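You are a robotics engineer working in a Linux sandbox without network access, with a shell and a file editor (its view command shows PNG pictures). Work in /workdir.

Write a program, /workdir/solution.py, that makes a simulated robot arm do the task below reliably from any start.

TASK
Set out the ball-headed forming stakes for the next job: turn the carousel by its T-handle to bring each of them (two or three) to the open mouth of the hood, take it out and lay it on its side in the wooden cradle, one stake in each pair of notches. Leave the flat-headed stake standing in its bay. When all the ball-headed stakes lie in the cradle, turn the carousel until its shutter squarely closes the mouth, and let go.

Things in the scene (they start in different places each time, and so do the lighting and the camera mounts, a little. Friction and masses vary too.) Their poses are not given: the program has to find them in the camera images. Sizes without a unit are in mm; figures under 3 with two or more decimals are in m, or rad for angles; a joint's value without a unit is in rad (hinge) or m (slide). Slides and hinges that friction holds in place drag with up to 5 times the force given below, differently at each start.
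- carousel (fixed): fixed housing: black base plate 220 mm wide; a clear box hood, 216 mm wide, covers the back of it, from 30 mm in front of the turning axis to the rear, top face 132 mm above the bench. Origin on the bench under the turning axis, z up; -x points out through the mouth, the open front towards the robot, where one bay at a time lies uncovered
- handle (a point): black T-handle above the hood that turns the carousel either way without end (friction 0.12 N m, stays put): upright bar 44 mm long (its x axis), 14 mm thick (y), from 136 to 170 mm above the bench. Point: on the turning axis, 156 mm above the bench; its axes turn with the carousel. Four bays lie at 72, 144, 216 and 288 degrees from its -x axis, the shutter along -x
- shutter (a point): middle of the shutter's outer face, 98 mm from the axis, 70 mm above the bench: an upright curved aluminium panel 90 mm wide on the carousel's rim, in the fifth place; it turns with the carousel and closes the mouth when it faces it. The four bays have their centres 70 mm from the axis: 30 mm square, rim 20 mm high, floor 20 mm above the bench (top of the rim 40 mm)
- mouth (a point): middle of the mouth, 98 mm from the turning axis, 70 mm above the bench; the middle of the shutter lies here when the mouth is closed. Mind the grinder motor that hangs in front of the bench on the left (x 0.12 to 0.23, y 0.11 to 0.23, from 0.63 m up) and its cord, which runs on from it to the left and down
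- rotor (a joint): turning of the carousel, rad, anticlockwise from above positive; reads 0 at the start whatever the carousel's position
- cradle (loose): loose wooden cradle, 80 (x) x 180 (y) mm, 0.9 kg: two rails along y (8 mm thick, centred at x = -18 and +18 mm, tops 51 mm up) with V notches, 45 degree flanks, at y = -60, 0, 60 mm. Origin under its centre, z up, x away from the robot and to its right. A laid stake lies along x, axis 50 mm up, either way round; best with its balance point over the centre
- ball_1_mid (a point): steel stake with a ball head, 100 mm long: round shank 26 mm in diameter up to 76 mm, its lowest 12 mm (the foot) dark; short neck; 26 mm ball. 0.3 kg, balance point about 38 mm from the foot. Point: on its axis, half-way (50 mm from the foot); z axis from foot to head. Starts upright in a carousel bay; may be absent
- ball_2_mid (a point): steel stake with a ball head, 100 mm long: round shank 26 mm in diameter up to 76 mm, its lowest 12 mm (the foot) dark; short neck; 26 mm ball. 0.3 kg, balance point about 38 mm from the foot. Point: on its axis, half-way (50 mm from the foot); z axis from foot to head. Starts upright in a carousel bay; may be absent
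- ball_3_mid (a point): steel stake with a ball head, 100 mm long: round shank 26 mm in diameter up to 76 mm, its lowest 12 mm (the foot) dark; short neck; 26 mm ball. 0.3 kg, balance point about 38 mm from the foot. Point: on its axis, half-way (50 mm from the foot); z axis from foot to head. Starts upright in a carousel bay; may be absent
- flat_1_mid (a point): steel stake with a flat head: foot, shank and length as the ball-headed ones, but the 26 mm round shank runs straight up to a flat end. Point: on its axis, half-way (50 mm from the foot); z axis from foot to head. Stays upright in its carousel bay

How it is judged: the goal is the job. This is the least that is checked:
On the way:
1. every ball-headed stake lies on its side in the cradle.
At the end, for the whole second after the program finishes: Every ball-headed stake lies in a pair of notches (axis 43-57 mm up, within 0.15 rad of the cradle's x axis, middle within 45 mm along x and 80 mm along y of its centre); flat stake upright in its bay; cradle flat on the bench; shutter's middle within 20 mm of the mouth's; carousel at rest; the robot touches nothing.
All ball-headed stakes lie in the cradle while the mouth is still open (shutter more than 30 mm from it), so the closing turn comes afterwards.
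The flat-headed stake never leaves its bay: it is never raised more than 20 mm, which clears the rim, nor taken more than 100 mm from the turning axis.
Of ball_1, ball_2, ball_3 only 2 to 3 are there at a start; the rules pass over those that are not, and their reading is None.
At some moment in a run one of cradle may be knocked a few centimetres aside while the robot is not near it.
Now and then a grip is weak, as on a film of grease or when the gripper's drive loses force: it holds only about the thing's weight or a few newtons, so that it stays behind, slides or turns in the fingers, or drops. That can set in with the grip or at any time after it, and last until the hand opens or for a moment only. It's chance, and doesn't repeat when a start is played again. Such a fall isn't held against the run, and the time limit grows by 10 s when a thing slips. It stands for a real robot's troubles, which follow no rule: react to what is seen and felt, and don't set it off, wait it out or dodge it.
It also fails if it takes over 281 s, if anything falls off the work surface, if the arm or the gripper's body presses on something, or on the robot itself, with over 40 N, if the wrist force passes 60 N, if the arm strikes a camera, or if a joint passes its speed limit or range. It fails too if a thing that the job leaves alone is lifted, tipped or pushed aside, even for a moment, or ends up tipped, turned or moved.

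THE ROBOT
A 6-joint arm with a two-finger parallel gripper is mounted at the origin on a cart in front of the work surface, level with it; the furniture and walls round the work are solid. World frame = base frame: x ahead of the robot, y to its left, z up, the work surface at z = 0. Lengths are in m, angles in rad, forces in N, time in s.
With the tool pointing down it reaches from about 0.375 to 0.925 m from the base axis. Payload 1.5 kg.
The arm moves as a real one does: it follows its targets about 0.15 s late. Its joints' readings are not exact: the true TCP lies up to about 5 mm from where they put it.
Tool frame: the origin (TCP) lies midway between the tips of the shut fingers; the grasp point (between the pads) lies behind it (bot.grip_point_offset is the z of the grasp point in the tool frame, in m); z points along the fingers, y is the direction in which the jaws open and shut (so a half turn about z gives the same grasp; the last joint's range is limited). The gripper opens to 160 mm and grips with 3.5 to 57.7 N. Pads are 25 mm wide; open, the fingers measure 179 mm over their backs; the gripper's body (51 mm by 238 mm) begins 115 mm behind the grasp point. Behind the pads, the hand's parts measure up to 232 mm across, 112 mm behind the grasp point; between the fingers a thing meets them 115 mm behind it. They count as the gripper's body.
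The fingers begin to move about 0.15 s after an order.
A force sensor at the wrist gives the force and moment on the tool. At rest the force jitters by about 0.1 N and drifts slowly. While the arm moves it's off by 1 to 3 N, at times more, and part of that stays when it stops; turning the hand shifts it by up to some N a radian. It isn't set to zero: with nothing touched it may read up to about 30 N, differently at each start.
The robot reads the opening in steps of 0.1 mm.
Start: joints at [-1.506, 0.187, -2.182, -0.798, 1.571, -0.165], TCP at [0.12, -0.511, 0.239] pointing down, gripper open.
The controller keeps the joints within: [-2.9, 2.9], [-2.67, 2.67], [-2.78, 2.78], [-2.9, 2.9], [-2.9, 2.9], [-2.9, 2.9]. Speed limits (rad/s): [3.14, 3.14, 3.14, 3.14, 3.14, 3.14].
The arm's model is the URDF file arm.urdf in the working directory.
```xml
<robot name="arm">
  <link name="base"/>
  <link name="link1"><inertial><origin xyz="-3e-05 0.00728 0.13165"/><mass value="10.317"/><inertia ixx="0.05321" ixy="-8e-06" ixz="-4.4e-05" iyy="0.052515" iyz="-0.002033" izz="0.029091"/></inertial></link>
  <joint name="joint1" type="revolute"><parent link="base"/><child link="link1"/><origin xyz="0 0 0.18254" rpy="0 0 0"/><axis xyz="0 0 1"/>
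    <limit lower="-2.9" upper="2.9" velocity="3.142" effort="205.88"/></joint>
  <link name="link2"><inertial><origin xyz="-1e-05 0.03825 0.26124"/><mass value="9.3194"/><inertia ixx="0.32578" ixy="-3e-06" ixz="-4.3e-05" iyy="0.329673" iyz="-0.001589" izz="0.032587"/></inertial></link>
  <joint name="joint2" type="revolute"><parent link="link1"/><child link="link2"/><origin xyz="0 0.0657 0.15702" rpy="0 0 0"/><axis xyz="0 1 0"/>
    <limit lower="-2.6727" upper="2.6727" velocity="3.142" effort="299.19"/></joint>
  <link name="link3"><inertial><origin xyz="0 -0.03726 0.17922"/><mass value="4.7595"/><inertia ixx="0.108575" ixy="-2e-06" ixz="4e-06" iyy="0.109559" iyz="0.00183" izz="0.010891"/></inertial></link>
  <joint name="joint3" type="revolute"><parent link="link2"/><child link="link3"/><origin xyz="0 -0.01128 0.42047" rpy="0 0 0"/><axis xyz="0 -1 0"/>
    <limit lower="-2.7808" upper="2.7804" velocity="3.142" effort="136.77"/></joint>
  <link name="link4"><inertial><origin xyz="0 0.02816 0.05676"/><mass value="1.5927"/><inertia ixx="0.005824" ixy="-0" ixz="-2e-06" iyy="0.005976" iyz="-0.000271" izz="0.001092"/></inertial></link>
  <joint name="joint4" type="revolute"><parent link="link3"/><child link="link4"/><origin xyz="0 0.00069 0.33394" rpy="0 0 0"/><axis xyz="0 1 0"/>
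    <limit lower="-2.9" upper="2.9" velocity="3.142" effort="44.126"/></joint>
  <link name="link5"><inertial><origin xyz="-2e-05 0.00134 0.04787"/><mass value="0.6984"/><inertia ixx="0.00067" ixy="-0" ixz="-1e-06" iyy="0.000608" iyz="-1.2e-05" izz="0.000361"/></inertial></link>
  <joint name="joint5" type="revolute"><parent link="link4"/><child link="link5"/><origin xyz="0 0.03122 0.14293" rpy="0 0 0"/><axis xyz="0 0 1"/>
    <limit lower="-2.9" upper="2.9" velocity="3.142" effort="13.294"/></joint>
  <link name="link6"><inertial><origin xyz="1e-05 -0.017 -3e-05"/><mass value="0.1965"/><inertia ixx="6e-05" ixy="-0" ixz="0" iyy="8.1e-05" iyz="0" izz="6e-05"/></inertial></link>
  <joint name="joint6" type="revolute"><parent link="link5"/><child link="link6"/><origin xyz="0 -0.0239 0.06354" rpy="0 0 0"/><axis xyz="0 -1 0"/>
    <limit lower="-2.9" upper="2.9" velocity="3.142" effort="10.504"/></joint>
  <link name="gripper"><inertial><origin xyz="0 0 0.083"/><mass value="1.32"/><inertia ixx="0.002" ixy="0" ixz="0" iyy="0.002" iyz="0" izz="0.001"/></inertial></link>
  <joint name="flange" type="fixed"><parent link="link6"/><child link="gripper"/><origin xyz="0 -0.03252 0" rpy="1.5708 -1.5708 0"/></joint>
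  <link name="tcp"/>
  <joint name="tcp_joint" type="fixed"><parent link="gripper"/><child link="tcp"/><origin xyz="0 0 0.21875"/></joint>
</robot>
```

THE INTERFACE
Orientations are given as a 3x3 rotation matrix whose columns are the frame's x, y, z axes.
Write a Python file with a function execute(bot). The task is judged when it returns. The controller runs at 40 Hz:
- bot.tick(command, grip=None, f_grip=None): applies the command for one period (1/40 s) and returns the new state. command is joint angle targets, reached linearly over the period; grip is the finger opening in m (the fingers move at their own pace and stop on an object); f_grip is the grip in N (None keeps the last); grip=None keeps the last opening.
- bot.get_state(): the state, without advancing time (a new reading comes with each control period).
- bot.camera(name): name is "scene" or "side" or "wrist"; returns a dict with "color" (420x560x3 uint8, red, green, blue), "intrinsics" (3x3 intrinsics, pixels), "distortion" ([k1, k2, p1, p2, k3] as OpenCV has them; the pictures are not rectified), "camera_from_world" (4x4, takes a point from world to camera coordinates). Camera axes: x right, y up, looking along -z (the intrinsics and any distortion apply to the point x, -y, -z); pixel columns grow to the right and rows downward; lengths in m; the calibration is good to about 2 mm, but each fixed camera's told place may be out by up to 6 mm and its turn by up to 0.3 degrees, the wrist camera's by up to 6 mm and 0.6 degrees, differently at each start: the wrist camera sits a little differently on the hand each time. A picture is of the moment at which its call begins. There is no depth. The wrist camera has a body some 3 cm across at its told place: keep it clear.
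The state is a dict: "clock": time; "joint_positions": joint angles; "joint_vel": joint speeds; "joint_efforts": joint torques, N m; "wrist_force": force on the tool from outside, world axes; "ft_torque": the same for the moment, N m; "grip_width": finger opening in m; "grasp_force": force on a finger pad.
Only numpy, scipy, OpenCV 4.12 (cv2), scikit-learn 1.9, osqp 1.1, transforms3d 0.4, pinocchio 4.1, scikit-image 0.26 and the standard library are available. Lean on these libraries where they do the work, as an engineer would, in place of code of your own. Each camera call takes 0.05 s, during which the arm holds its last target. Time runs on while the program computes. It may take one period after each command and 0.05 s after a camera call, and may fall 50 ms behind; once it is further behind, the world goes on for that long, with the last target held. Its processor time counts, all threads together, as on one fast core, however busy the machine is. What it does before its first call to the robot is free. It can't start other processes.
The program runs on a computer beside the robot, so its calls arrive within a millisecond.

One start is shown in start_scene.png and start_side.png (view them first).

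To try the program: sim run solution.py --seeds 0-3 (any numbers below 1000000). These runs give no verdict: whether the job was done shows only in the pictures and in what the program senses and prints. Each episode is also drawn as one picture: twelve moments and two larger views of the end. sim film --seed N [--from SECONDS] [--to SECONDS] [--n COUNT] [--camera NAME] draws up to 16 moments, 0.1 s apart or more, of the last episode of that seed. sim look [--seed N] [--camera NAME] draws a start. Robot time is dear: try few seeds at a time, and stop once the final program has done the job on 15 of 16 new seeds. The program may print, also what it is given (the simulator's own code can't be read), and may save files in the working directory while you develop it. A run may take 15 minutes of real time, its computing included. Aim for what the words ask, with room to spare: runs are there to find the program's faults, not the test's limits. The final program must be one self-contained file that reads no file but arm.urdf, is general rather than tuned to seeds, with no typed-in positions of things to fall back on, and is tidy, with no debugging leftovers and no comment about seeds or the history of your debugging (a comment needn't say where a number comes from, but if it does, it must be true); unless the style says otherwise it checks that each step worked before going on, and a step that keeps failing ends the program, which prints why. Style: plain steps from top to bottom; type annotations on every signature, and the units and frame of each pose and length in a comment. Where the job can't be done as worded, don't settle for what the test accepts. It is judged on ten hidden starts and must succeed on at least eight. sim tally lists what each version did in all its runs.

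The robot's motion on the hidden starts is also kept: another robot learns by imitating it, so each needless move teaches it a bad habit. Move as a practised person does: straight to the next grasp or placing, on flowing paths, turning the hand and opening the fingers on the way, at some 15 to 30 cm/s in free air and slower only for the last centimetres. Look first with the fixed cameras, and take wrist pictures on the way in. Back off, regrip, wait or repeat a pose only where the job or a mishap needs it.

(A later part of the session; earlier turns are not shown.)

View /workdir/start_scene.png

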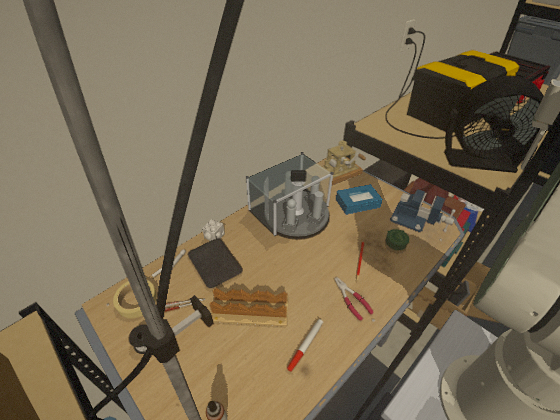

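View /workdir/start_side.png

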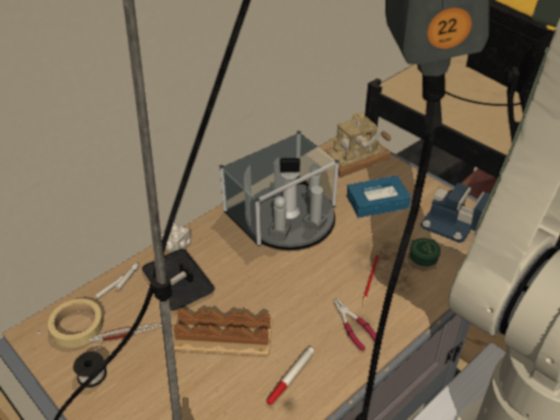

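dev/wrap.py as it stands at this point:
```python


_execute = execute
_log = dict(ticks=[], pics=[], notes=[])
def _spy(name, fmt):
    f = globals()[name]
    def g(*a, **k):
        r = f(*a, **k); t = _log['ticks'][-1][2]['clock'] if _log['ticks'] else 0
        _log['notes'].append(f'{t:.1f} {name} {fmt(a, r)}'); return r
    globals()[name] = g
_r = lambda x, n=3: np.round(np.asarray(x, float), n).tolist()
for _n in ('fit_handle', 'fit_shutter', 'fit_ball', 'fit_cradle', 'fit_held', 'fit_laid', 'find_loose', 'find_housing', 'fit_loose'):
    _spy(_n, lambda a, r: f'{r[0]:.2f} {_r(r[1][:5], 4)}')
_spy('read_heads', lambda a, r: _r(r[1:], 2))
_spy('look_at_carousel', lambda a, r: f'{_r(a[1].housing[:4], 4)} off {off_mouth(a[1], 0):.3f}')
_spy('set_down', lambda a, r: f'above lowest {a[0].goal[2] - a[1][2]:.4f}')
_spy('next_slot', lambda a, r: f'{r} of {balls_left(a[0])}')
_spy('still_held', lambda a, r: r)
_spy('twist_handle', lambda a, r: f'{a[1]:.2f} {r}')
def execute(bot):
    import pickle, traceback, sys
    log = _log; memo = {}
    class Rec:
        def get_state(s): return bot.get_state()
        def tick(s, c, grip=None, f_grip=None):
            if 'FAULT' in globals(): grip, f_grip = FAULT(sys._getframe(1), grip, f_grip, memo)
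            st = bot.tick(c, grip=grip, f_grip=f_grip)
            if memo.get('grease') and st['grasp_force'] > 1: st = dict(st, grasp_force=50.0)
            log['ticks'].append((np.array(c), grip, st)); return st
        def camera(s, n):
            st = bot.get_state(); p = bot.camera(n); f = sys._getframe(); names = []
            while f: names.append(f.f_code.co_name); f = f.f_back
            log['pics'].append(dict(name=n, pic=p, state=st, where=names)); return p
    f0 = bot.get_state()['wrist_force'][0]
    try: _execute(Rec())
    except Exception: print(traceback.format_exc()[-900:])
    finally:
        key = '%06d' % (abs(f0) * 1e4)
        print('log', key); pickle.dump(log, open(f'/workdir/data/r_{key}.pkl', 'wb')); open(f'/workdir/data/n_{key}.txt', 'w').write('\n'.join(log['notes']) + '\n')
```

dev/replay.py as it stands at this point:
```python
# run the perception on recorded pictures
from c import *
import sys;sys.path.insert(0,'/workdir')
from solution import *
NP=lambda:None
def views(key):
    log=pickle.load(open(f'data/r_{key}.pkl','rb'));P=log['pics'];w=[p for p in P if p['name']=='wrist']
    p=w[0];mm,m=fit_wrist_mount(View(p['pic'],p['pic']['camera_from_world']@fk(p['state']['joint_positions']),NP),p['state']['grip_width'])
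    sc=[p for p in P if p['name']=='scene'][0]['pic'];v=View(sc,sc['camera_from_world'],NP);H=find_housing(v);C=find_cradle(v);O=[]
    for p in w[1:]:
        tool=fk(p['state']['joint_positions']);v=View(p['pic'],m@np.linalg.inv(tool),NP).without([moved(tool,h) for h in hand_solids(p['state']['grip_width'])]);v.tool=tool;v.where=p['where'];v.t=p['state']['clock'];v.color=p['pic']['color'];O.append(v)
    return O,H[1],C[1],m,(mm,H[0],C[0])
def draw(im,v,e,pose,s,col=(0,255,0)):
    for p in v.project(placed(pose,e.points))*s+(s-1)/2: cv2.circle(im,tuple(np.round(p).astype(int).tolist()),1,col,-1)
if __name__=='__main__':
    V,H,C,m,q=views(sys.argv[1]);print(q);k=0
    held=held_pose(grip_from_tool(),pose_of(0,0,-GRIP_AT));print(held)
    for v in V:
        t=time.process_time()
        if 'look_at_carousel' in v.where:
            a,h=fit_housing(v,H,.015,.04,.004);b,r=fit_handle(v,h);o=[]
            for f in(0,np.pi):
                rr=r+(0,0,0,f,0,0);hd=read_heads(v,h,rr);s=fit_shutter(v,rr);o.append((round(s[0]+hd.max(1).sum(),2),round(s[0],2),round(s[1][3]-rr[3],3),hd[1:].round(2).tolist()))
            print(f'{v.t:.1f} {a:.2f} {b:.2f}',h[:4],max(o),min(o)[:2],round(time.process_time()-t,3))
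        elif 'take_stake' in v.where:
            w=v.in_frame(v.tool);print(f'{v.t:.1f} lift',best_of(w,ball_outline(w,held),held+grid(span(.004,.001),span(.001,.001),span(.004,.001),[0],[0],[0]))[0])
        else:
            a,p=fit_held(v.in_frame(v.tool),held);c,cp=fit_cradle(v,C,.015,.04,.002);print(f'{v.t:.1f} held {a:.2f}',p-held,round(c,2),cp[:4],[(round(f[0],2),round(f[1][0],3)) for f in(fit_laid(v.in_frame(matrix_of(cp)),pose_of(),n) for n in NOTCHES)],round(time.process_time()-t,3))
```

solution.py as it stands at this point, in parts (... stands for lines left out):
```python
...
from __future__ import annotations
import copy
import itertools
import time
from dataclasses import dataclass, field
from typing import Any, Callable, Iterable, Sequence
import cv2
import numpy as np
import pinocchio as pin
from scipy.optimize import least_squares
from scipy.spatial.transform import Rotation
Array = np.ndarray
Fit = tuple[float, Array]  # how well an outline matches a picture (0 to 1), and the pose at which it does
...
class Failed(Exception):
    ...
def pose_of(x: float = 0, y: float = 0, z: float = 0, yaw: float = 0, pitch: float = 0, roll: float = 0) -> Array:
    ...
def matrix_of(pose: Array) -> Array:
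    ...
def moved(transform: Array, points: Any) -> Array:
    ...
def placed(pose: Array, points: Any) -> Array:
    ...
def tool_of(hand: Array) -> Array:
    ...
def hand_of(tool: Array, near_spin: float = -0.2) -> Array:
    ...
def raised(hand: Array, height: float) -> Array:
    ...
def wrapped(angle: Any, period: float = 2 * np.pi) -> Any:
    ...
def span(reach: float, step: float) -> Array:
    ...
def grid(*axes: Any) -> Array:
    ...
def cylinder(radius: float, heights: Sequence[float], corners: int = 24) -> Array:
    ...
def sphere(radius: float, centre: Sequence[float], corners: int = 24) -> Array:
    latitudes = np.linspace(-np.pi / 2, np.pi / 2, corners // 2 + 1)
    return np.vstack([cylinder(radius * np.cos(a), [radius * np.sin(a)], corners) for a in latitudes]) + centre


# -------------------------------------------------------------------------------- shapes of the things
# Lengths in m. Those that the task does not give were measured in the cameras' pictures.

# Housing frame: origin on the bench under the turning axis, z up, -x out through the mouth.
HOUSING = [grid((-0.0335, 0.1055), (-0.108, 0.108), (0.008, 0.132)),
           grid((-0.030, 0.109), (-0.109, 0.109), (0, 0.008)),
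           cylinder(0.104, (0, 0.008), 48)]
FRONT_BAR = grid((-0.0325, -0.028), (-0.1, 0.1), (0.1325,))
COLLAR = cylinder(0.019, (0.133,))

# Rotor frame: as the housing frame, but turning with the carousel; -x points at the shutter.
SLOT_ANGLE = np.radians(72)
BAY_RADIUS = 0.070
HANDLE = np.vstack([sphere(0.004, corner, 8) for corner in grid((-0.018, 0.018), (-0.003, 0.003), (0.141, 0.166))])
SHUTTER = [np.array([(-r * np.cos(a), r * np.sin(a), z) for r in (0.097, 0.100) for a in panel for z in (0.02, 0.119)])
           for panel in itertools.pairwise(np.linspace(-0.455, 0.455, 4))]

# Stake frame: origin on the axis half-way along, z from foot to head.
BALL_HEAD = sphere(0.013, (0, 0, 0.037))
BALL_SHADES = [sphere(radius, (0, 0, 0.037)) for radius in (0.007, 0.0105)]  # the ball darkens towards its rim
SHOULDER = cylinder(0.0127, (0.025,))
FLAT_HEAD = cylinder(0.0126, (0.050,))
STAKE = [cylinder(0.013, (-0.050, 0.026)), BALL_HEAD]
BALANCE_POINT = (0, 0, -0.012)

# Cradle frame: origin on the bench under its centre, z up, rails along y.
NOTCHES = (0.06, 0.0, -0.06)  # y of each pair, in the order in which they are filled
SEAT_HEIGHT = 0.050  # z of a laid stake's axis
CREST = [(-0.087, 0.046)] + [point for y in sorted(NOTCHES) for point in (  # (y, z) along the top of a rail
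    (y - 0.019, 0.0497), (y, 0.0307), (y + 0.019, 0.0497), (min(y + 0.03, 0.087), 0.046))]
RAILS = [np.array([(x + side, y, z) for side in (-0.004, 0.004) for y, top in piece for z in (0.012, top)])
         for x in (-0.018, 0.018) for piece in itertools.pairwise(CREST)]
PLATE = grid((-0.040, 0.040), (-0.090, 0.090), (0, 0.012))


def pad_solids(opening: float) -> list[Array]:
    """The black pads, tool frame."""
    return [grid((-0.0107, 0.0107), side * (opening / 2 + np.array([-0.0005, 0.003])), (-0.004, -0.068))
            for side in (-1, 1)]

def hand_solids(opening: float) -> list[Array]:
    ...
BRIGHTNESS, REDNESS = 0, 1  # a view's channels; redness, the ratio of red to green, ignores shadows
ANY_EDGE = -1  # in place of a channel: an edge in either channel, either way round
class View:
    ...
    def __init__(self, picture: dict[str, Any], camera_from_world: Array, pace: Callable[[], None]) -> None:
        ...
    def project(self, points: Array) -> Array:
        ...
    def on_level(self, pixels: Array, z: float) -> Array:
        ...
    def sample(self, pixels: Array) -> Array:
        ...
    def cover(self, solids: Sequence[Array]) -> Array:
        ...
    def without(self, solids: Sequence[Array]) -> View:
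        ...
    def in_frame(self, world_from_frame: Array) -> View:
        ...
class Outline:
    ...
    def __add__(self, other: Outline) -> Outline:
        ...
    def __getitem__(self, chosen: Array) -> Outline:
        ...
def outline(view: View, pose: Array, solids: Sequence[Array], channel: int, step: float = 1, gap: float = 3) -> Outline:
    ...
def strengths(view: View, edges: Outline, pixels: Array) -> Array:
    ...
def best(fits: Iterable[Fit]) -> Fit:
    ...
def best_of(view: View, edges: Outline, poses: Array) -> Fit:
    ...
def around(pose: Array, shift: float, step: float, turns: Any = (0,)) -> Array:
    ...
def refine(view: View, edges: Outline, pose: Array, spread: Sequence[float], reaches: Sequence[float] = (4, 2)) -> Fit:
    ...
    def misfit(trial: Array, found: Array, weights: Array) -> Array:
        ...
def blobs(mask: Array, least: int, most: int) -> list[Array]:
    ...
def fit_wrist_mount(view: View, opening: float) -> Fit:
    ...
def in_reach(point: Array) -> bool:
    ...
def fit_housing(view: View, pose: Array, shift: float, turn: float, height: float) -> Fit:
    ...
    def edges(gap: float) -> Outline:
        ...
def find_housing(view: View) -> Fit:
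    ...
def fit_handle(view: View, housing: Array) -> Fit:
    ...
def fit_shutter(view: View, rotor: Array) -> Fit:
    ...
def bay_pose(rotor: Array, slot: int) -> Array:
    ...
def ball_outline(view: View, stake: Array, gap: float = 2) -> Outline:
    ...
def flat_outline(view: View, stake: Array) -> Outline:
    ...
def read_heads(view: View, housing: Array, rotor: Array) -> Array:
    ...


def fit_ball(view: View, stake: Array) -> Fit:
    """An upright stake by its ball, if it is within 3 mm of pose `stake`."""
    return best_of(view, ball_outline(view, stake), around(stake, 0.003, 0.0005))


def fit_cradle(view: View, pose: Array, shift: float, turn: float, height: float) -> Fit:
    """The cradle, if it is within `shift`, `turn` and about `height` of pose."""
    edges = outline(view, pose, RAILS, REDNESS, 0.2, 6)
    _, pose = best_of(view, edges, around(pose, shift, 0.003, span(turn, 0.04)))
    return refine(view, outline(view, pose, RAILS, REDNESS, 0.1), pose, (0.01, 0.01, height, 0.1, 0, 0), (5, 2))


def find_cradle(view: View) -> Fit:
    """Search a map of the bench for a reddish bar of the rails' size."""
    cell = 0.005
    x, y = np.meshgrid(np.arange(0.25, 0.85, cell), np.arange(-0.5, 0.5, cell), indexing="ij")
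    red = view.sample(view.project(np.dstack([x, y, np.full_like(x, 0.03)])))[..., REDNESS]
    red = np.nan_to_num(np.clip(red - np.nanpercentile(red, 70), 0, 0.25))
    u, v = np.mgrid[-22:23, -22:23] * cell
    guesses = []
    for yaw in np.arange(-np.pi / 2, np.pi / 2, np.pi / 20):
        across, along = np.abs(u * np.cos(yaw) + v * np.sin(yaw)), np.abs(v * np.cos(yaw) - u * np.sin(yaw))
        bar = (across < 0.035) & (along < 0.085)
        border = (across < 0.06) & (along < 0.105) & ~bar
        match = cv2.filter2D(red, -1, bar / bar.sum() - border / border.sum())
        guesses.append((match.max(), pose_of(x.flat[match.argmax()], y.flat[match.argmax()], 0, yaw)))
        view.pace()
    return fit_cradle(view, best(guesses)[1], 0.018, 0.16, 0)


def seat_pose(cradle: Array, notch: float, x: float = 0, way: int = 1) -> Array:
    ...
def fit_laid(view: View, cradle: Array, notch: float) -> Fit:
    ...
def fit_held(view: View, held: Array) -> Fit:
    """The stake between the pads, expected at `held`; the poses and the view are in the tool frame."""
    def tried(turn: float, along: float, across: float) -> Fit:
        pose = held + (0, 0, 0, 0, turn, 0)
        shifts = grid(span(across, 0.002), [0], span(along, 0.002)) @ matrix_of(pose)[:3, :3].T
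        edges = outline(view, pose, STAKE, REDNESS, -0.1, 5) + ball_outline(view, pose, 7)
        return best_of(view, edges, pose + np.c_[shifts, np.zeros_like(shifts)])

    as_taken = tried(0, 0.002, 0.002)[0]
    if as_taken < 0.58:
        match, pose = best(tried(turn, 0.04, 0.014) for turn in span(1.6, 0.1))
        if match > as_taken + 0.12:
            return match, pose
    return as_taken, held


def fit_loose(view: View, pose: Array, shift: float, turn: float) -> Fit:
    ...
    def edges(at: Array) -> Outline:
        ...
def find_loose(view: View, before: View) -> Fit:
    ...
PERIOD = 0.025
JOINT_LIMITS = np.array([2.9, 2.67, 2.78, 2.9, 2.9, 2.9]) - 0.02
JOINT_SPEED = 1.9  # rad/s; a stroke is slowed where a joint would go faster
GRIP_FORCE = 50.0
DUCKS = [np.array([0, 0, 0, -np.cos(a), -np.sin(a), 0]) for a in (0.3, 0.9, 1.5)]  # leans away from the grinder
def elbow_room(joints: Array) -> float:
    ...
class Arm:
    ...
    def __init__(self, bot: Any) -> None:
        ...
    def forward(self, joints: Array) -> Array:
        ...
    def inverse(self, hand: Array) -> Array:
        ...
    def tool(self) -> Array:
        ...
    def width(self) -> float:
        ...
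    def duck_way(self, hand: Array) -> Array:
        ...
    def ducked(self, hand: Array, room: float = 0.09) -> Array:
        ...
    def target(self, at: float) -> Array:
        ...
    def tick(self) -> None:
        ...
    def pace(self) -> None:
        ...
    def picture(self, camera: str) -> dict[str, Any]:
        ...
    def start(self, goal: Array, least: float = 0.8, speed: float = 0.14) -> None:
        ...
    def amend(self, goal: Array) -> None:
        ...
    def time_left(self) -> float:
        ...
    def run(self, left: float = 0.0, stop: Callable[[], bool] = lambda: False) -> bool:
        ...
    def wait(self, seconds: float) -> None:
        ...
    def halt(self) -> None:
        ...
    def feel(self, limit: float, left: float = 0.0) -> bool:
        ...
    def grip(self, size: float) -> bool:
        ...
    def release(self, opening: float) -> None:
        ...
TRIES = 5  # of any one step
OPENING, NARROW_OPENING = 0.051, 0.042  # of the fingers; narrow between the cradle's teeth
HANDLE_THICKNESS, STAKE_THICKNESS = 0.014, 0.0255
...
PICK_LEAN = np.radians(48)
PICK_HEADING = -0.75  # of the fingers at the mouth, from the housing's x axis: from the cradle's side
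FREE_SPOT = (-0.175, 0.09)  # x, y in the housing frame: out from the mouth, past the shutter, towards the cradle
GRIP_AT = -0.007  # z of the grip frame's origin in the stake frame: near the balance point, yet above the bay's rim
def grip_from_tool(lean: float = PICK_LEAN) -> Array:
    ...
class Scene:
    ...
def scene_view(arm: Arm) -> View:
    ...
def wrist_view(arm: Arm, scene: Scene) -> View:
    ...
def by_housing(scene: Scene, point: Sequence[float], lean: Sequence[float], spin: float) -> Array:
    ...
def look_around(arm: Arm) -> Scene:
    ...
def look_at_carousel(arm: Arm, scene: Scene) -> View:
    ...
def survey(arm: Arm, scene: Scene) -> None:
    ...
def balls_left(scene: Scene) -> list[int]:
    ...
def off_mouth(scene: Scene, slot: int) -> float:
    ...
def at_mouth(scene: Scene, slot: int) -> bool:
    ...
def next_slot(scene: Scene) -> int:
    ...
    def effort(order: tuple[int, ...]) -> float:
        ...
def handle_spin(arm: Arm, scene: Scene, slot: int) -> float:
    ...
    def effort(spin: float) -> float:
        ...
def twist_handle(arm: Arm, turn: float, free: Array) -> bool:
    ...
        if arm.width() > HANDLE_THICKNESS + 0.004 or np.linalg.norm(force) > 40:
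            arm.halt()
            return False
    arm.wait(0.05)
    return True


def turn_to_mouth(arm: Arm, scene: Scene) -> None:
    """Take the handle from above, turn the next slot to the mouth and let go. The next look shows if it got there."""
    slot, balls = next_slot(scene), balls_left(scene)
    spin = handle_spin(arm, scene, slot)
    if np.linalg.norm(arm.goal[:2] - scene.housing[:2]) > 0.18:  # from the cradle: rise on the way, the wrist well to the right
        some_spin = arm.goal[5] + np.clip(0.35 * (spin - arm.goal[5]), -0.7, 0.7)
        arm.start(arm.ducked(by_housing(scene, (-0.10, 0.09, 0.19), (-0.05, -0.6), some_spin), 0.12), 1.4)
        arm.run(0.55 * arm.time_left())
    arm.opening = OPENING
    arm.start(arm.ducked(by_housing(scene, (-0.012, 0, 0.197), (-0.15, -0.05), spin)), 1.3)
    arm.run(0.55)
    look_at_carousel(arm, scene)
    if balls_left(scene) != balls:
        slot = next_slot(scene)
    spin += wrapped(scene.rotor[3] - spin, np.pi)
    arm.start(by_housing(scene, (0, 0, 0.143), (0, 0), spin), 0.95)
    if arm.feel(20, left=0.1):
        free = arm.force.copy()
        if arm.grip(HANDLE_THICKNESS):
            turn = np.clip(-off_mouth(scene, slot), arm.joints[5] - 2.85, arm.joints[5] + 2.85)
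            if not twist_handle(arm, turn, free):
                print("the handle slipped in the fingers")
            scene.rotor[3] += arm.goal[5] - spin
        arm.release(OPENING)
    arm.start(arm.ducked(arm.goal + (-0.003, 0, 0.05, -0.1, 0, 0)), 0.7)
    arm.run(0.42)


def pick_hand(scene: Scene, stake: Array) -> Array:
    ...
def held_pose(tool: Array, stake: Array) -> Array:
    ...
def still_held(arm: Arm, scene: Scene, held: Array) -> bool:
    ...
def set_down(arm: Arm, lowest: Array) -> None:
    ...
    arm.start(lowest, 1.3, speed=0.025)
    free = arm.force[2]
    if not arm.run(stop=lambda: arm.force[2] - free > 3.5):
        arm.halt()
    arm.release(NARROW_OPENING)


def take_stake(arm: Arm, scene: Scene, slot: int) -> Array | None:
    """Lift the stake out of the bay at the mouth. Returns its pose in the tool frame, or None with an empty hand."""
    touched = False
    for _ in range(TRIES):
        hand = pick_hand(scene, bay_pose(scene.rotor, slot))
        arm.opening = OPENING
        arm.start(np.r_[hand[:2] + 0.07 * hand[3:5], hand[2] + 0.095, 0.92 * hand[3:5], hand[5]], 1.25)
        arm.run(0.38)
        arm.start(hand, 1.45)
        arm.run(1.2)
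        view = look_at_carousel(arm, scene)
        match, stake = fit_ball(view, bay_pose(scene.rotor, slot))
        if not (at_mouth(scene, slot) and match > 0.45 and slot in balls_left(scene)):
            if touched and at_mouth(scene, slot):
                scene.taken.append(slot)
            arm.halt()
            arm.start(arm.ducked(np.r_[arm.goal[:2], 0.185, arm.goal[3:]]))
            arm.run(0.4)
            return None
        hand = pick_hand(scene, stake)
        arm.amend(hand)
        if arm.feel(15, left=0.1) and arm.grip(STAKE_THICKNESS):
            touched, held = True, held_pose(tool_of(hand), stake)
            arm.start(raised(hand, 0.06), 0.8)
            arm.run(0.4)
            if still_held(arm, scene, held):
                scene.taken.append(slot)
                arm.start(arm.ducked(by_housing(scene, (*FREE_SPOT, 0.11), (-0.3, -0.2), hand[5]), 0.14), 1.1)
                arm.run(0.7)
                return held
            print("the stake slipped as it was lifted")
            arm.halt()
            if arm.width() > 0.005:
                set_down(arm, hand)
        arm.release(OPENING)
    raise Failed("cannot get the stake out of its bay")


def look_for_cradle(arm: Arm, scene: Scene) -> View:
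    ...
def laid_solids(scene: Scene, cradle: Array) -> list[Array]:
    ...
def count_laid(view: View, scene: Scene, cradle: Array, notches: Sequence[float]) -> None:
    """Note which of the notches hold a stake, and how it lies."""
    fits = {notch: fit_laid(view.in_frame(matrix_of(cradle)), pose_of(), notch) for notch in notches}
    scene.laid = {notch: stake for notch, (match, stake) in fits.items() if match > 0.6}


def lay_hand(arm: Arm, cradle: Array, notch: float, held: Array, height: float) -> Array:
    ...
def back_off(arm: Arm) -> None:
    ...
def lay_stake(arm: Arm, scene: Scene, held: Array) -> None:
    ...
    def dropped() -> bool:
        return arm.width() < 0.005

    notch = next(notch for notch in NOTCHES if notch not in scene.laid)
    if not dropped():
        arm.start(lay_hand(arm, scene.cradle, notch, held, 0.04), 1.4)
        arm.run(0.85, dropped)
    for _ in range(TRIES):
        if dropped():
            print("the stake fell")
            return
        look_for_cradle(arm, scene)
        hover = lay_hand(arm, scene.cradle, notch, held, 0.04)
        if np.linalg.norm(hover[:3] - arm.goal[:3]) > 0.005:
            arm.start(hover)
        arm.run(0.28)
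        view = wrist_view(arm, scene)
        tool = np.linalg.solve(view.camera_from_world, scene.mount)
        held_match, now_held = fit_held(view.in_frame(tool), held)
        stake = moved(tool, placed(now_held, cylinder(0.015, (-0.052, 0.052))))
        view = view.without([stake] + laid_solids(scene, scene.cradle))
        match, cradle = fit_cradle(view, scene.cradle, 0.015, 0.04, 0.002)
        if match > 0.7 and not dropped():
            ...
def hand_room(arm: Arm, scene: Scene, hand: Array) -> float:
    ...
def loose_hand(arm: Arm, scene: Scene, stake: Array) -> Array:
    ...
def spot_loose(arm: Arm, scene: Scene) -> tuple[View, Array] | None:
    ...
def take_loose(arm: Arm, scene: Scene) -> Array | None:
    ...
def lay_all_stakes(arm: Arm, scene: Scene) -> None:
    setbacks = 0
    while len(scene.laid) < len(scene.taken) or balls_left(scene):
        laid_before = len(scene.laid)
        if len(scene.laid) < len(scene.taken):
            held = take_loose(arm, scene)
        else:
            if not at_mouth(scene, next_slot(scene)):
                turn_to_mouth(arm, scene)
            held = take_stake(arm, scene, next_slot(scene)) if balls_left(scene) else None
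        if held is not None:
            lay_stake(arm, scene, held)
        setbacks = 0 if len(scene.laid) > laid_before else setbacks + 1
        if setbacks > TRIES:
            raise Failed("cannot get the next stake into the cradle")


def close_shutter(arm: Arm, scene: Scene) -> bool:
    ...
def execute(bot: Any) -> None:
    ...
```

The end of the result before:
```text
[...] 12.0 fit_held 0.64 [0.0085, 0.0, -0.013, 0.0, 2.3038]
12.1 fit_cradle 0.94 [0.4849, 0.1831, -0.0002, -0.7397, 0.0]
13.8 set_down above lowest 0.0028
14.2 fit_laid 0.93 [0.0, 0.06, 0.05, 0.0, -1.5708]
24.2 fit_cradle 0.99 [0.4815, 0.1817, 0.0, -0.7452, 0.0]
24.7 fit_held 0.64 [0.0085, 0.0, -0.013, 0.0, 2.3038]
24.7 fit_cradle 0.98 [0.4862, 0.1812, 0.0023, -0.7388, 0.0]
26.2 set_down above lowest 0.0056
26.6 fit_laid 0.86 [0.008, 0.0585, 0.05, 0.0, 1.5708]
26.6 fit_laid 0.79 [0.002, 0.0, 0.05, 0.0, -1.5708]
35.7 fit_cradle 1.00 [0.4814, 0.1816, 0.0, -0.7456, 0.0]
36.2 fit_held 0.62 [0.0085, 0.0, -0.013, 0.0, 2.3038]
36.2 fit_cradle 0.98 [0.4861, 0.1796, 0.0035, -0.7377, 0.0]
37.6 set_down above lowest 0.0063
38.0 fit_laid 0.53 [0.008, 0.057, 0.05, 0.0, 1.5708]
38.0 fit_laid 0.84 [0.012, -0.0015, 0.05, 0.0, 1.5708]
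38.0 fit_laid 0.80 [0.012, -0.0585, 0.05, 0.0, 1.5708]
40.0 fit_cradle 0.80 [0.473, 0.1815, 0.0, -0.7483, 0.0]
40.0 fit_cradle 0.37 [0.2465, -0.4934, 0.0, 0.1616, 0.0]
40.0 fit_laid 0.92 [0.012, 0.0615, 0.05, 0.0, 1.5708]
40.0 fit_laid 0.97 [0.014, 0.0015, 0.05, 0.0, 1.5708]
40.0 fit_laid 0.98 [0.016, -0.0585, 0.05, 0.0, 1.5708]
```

```bash
cd /workdir && cat > dev/laid.py <<'E'
from replay import *
def fl2(view,notch):
    fits=[]
    for way in (1,-1):
        poses=np.array([seat_pose(pose_of(),notch+y,x+way*.012,way) for x,y in grid(span(.02,.002),span(.003,.0015))])
        at=poses[len(poses)//2]
        fits.append(best_of(view,outline(view,at,STAKE,REDNESS,-.1,4)+outline(view,at,STAKE,ANY_EDGE,gap=6),poses))
    return best(fits)
for key in '028719 065874 035530 002770 141233 082110 054454 172135'.split():
    V,H,C,m,q=views(key);print(key)
    N=[l.split() for l in open(f'data/n_{key}.txt')]
    z=None
    for v in V:
        if 'lay_stake' not in v.where: continue
        c=[eval(' '.join(l[3:])) for l in N if l[1]=='fit_cradle' and float(l[0])<v.t+.2][-1];c=np.r_[c,0]
        if z is None:z=c[2]
        c[2]=z
        hs=held_pose(grip_from_tool(),pose_of(0,0,-GRIP_AT))
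        a,cp=fit_cradle(v,c,.015,.04,0)
        w=v.in_frame(matrix_of(cp));t=time.process_time()
        o=[fit_laid(w,pose_of(),n) for n in NOTCHES];t1=time.process_time();p=[fl2(w,n) for n in NOTCHES];t2=time.process_time()
        print(f'{v.t:.1f} {a:.2f}',cp[:3].round(4),[round(f[0],2) for f in o],[(round(f[0],2),round(float(f[1][0]),3),int(np.sign(f[1][4]))) for f in p],round(t1-t,3),round(t2-t1,3))
E
cd /workdir && PYTHONPATH=dev python dev/laid.py
```

```text
Traceback (most recent call last):
  File "/workdir/dev/laid.py", line 1, in <module>
    from replay import *
  File "/workdir/dev/replay.py", line 2, in <module>
    from c import *
  File "/workdir/dev/c.py", line 1, in <module>
    import glob,os,pickle,cv2,numpy as np, pinocchio as pin
ModuleNotFoundError: No module named 'cv2'
```

```bash
cd /workdir && python dev/laid.py
```

```text
028719
11.1 0.88 [ 0.4975  0.1939 -0.0007] [0.1, 0.3, 0.19] [(0.08, -0.032, -1), (0.23, -0.032, -1), (0.16, -0.03, -1)] 0.011 0.017
13.0 0.84 [ 0.4982  0.194  -0.0007] [0.9, 0.1, 0.23] [(0.75, 0.006, 1), (0.11, -0.028, -1), (0.24, -0.024, -1)] 0.013 0.017
25.7 0.71 [ 0.5161  0.1853 -0.0007] [0.75, 0.25, 0.22] [(0.62, 0.006, -1), (0.18, 0.012, 1), (0.14, -0.032, -1)] 0.013 0.019
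27.7 0.68 [ 0.5168  0.1857 -0.0007] [0.8, 0.92, 0.08] [(0.67, 0.002, -1), (0.79, -0.002, -1), (0.1, -0.028, -1)] 0.012 0.017
37.5 0.44 [ 0.5161  0.1859 -0.0007] [0.69, 0.81, 0.29] [(0.61, 0.012, 1), (0.71, 0.0, -1), (0.29, -0.024, -1)] 0.011 0.016
39.4 0.49 [ 0.5167  0.1854 -0.0007] [0.76, 0.95, 0.98] [(0.65, 0.004, -1), (0.79, 0.006, 1), (0.81, 0.006, 1)] 0.011 0.016
065874
11.4 0.87 [ 0.5002  0.2374 -0.0008] [0.08, 0.14, 0.11] [(0.09, -0.03, -1), (0.11, -0.03, -1), (0.1, -0.028, -1)] 0.011 0.015
13.4 0.80 [ 0.5011  0.2377 -0.0008] [0.92, 0.08, 0.29] [(0.78, 0.006, 1), (0.1, -0.028, -1), (0.28, -0.028, -1)] 0.012 0.017
23.3 0.61 [ 0.5     0.2374 -0.0008] [0.89, 0.33, 0.24] [(0.74, 0.0, -1), (0.28, -0.008, 1), (0.21, -0.032, -1)] 0.011 0.015
25.2 0.74 [ 0.501   0.2376 -0.0008] [0.95, 0.97, 0.07] [(0.82, 0.006, 1), (0.82, 0.008, 1), (0.09, -0.026, -1)] 0.011 0.017
36.7 0.37 [ 0.5001  0.2376 -0.0008] [0.86, 0.95, 0.29] [(0.76, 0.006, 1), (0.84, 0.008, 1), (0.26, 0.004, 1)] 0.012 0.017
37.2 0.53 [ 0.5002  0.2372 -0.0008] [0.82, 0.88, 0.12] [(0.72, 0.006, 1), (0.77, 0.008, 1), (0.11, -0.032, -1)] 0.012 0.017
39.0 0.56 [ 0.5005  0.237  -0.0008] [0.76, 0.96, 0.93] [(0.67, 0.006, 1), (0.82, 0.008, 1), (0.75, 0.008, 1)] 0.013 0.017
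035530
14.1 0.86 [ 0.4864  0.1963 -0.001 ] [0.16, 0.31, 0.2] [(0.12, 0.018, 1), (0.26, -0.032, -1), (0.14, -0.032, -1)] 0.012 0.016
16.0 0.81 [ 0.4876  0.1965 -0.001 ] [0.99, 0.1, 0.14] [(0.86, 0.006, 1), (0.11, -0.028, -1), (0.18, 0.016, 1)] 0.013 0.018
26.2 0.59 [ 0.4558  0.2061 -0.001 ] [0.79, 0.12, 0.29] [(0.66, 0.006, 1), (0.14, -0.03, -1), (0.2, -0.03, -1)] 0.013 0.017
28.1 0.68 [ 0.4564  0.206  -0.001 ] [0.98, 1.0, 0.07] [(0.84, 0.006, 1), (0.83, -0.002, -1), (0.1, -0.002, -1)] 0.012 0.016
002770
11.1 0.87 [ 0.4888  0.1789 -0.0012] [0.12, 0.23, 0.24] [(0.13, -0.03, -1), (0.18, -0.03, -1), (0.18, -0.03, -1)] 0.012 0.016
12.9 0.82 [ 0.4902  0.1787 -0.0012] [0.98, 0.09, 0.09] [(0.88, 0.004, 1), (0.12, -0.026, -1), (0.16, -0.028, -1)] 0.012 0.017
22.6 0.59 [ 0.4893  0.1795 -0.0012] [0.93, 0.32, 0.28] [(0.75, 0.004, 1), (0.27, -0.004, 1), (0.22, -0.032, -1)] 0.011 0.016
24.5 0.73 [ 0.4905  0.1789 -0.0012] [0.99, 0.99, 0.15] [(0.79, 0.004, 1), (0.88, 0.006, 1), (0.16, -0.028, -1)] 0.012 0.017
141233
12.6 0.87 [ 0.487   0.198  -0.0004] [0.29, 0.17, 0.2] [(0.24, -0.028, -1), (0.16, -0.032, -1), (0.17, -0.03, -1)] 0.012 0.016
14.7 0.80 [ 0.4877  0.1978 -0.0004] [0.94, 0.09, 0.15] [(0.81, 0.008, 1), (0.1, -0.032, -1), (0.18, -0.028, -1)] 0.014 0.019
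26.2 0.66 [ 0.4867  0.1977 -0.0004] [0.95, 0.24, 0.22] [(0.82, 0.008, 1), (0.2, -0.024, -1), (0.2, -0.032, -1)] 0.012 0.017
28.2 0.62 [ 0.4878  0.1975 -0.0004] [0.97, 0.95, 0.08] [(0.82, 0.008, 1), (0.84, 0.01, 1), (0.12, -0.032, -1)] 0.015 0.018
082110
11.7 0.87 [ 0.495   0.1616 -0.0006] [0.29, 0.24, 0.22] [(0.28, -0.028, -1), (0.18, -0.032, -1), (0.15, -0.032, -1)] 0.012 0.017
13.7 0.85 [ 0.4958  0.1615 -0.0006] [0.94, 0.06, 0.14] [(0.8, -0.002, -1), (0.08, -0.03, -1), (0.18, -0.028, -1)] 0.014 0.017
23.2 0.67 [ 0.4948  0.1614 -0.0006] [0.87, 0.29, 0.23] [(0.75, 0.006, 1), (0.23, -0.024, -1), (0.16, -0.03, -1)] 0.012 0.018
25.4 0.73 [ 0.4956  0.1614 -0.0006] [0.97, 0.95, 0.06] [(0.86, 0.006, 1), (0.84, 0.008, 1), (0.1, -0.032, -1)] 0.013 0.018
35.3 0.53 [ 0.4949  0.1615 -0.0006] [0.82, 0.88, 0.14] [(0.71, 0.006, 1), (0.82, 0.008, 1), (0.1, -0.032, -1)] 0.012 0.017
37.4 0.53 [ 0.4955  0.1612 -0.0006] [0.87, 0.96, 0.97] [(0.78, 0.006, 1), (0.85, 0.008, 1), (0.82, -0.002, -1)] 0.012 0.018
054454
11.8 0.88 [ 0.4845  0.1717 -0.0007] [0.28, 0.22, 0.19] [(0.22, -0.032, -1), (0.12, -0.03, -1), (0.12, -0.03, -1)] 0.012 0.017
13.8 0.86 [ 0.4851  0.1717 -0.0007] [0.96, 0.11, 0.17] [(0.82, -0.002, -1), (0.12, -0.03, -1), (0.18, -0.028, -1)] 0.012 0.018
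23.4 0.69 [ 0.4843  0.1713 -0.0007] [0.94, 0.27, 0.26] [(0.78, 0.0, -1), (0.23, -0.03, -1), (0.17, -0.032, -1)] 0.012 0.016
25.4 0.71 [ 0.4852  0.1716 -0.0007] [0.98, 0.99, 0.1] [(0.86, 0.006, 1), (0.86, 0.008, 1), (0.13, -0.03, -1)] 0.012 0.016
35.6 0.52 [ 0.4844  0.1714 -0.0007] [0.9, 0.95, 0.17] [(0.77, 0.008, 1), (0.8, 0.008, 1), (0.09, -0.03, -1)] 0.011 0.015
37.4 0.54 [ 0.4846  0.171  -0.0007] [0.96, 0.99, 0.98] [(0.79, 0.006, 1), (0.8, 0.008, 1), (0.78, 0.008, 1)] 0.011 0.016
172135
12.0 0.83 [ 0.4849  0.1831 -0.0002] [0.2, 0.19, 0.17] [(0.2, -0.032, -1), (0.14, -0.032, -1), (0.13, -0.03, -1)] 0.012 0.017
14.1 0.84 [ 0.4855  0.1831 -0.0002] [0.91, 0.1, 0.21] [(0.76, 0.008, 1), (0.08, -0.032, -1), (0.2, 0.018, 1)] 0.012 0.017
24.7 0.66 [ 0.4845  0.1826 -0.0002] [0.83, 0.28, 0.2] [(0.71, 0.008, 1), (0.29, -0.028, -1), (0.16, -0.032, -1)] 0.011 0.016
26.5 0.63 [ 0.4857  0.1829 -0.0002] [0.93, 0.94, 0.09] [(0.72, 0.008, 1), (0.8, 0.01, 1), (0.1, -0.032, -1)] 0.012 0.016
36.2 0.47 [ 0.4842  0.1824 -0.0002] [0.82, 0.83, 0.14] [(0.71, 0.002, -1), (0.71, 0.004, -1), (0.11, -0.032, -1)] 0.011 0.016
38.0 0.51 [ 0.485   0.1823 -0.0002] [0.83, 0.94, 0.9] [(0.7, 0.0, -1), (0.81, 0.01, 1), (0.71, 0.012, 1)] 0.011 0.016
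```

```bash
cd /workdir && python - <<'E'
s=open('solution.py').read()
def rep(a,b):
    global s
    assert s.count(a)==1,a
    s=s.replace(a,b)
rep('''fit_cradle(view, scene.cradle, 0.015, 0.04, 0.002)
        if match > 0.7 and''','''fit_cradle(view, scene.cradle, 0.015, 0.04, 0 if scene.laid else 0.002)
        if match > 0.55 and''')
rep("in fits.items() if match > 0.6}","in fits.items() if match > 0.54}")
rep("PLATE = grid((-0.040, 0.040), (-0.090, 0.090), (0, 0.012))\n","")
rep("if as_taken < 0.58:","if as_taken < 0.55:")
open('solution.py','w').write(s)
E
cat > dev/fault.py <<'E'

def FAULT(frame, grip, f_grip, memo):
    # PLAN: list per grip of a stake from a bay: (kind, delay after grip, duration); HPLAN the same for the handle
    names = []; f = frame
    while f: names.append(f.f_code.co_name); f = f.f_back
    arm = frame.f_locals['self']; t = arm.state['clock']
    if grip > 0.0001 and 'grip' not in names: memo.pop('on', None); memo['grease'] = False
    if grip == 0 and 'on' not in memo and 'grip' in names and arm.state['grasp_force'] > 30:
        plan = PLAN if 'take_stake' in names else HPLAN if 'turn_to_mouth' in names else []
        memo['on'] = (t, plan.pop(0) if plan else None); _log['notes'].append(f'{t:.1f} GRIP {memo["on"][1]}')
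    if 'on' in memo and memo['on'][1]:
        t0, (kind, delay, dur) = memo['on']
        if delay <= t - t0 < delay + dur:
            memo['grease'] = True
            return (grip, 3.5) if kind == 'weak' else (kind, 3.5)
    return grip, f_grip
E
cat > dev/f.sh <<'E'
#!/bin/bash
# f.sh seed PLAN HPLAN
cd /workdir; (cat solution.py dev/wrap.py dev/fault.py; echo "PLAN=$2"; echo "HPLAN=$3") > dev/rec_$1.py; sim run dev/rec_$1.py --seeds $1 --film
E
chmod +x dev/f.sh
dev/f.sh 30 "[(0.0268,0.05,0.9),('weak',0.05,99),('weak',1.2,99)]" "[('weak',0.4,99)]"
```

```text
seed 30: ran (51.48 s, 0.35 s of it while the program computed)
  peaks (forces smoothed over 0.04 s; joint_speed as a share of its limit): {'wrist_N': 17.61, 'joint_speed': 0.65}
  printed:
    the stake fell
    done: 3 stakes lie in the cradle and the shutter is closed
    log 029662
seed 30 drawn, picture: /workdir/pics/film_25_30.png
1 run
```

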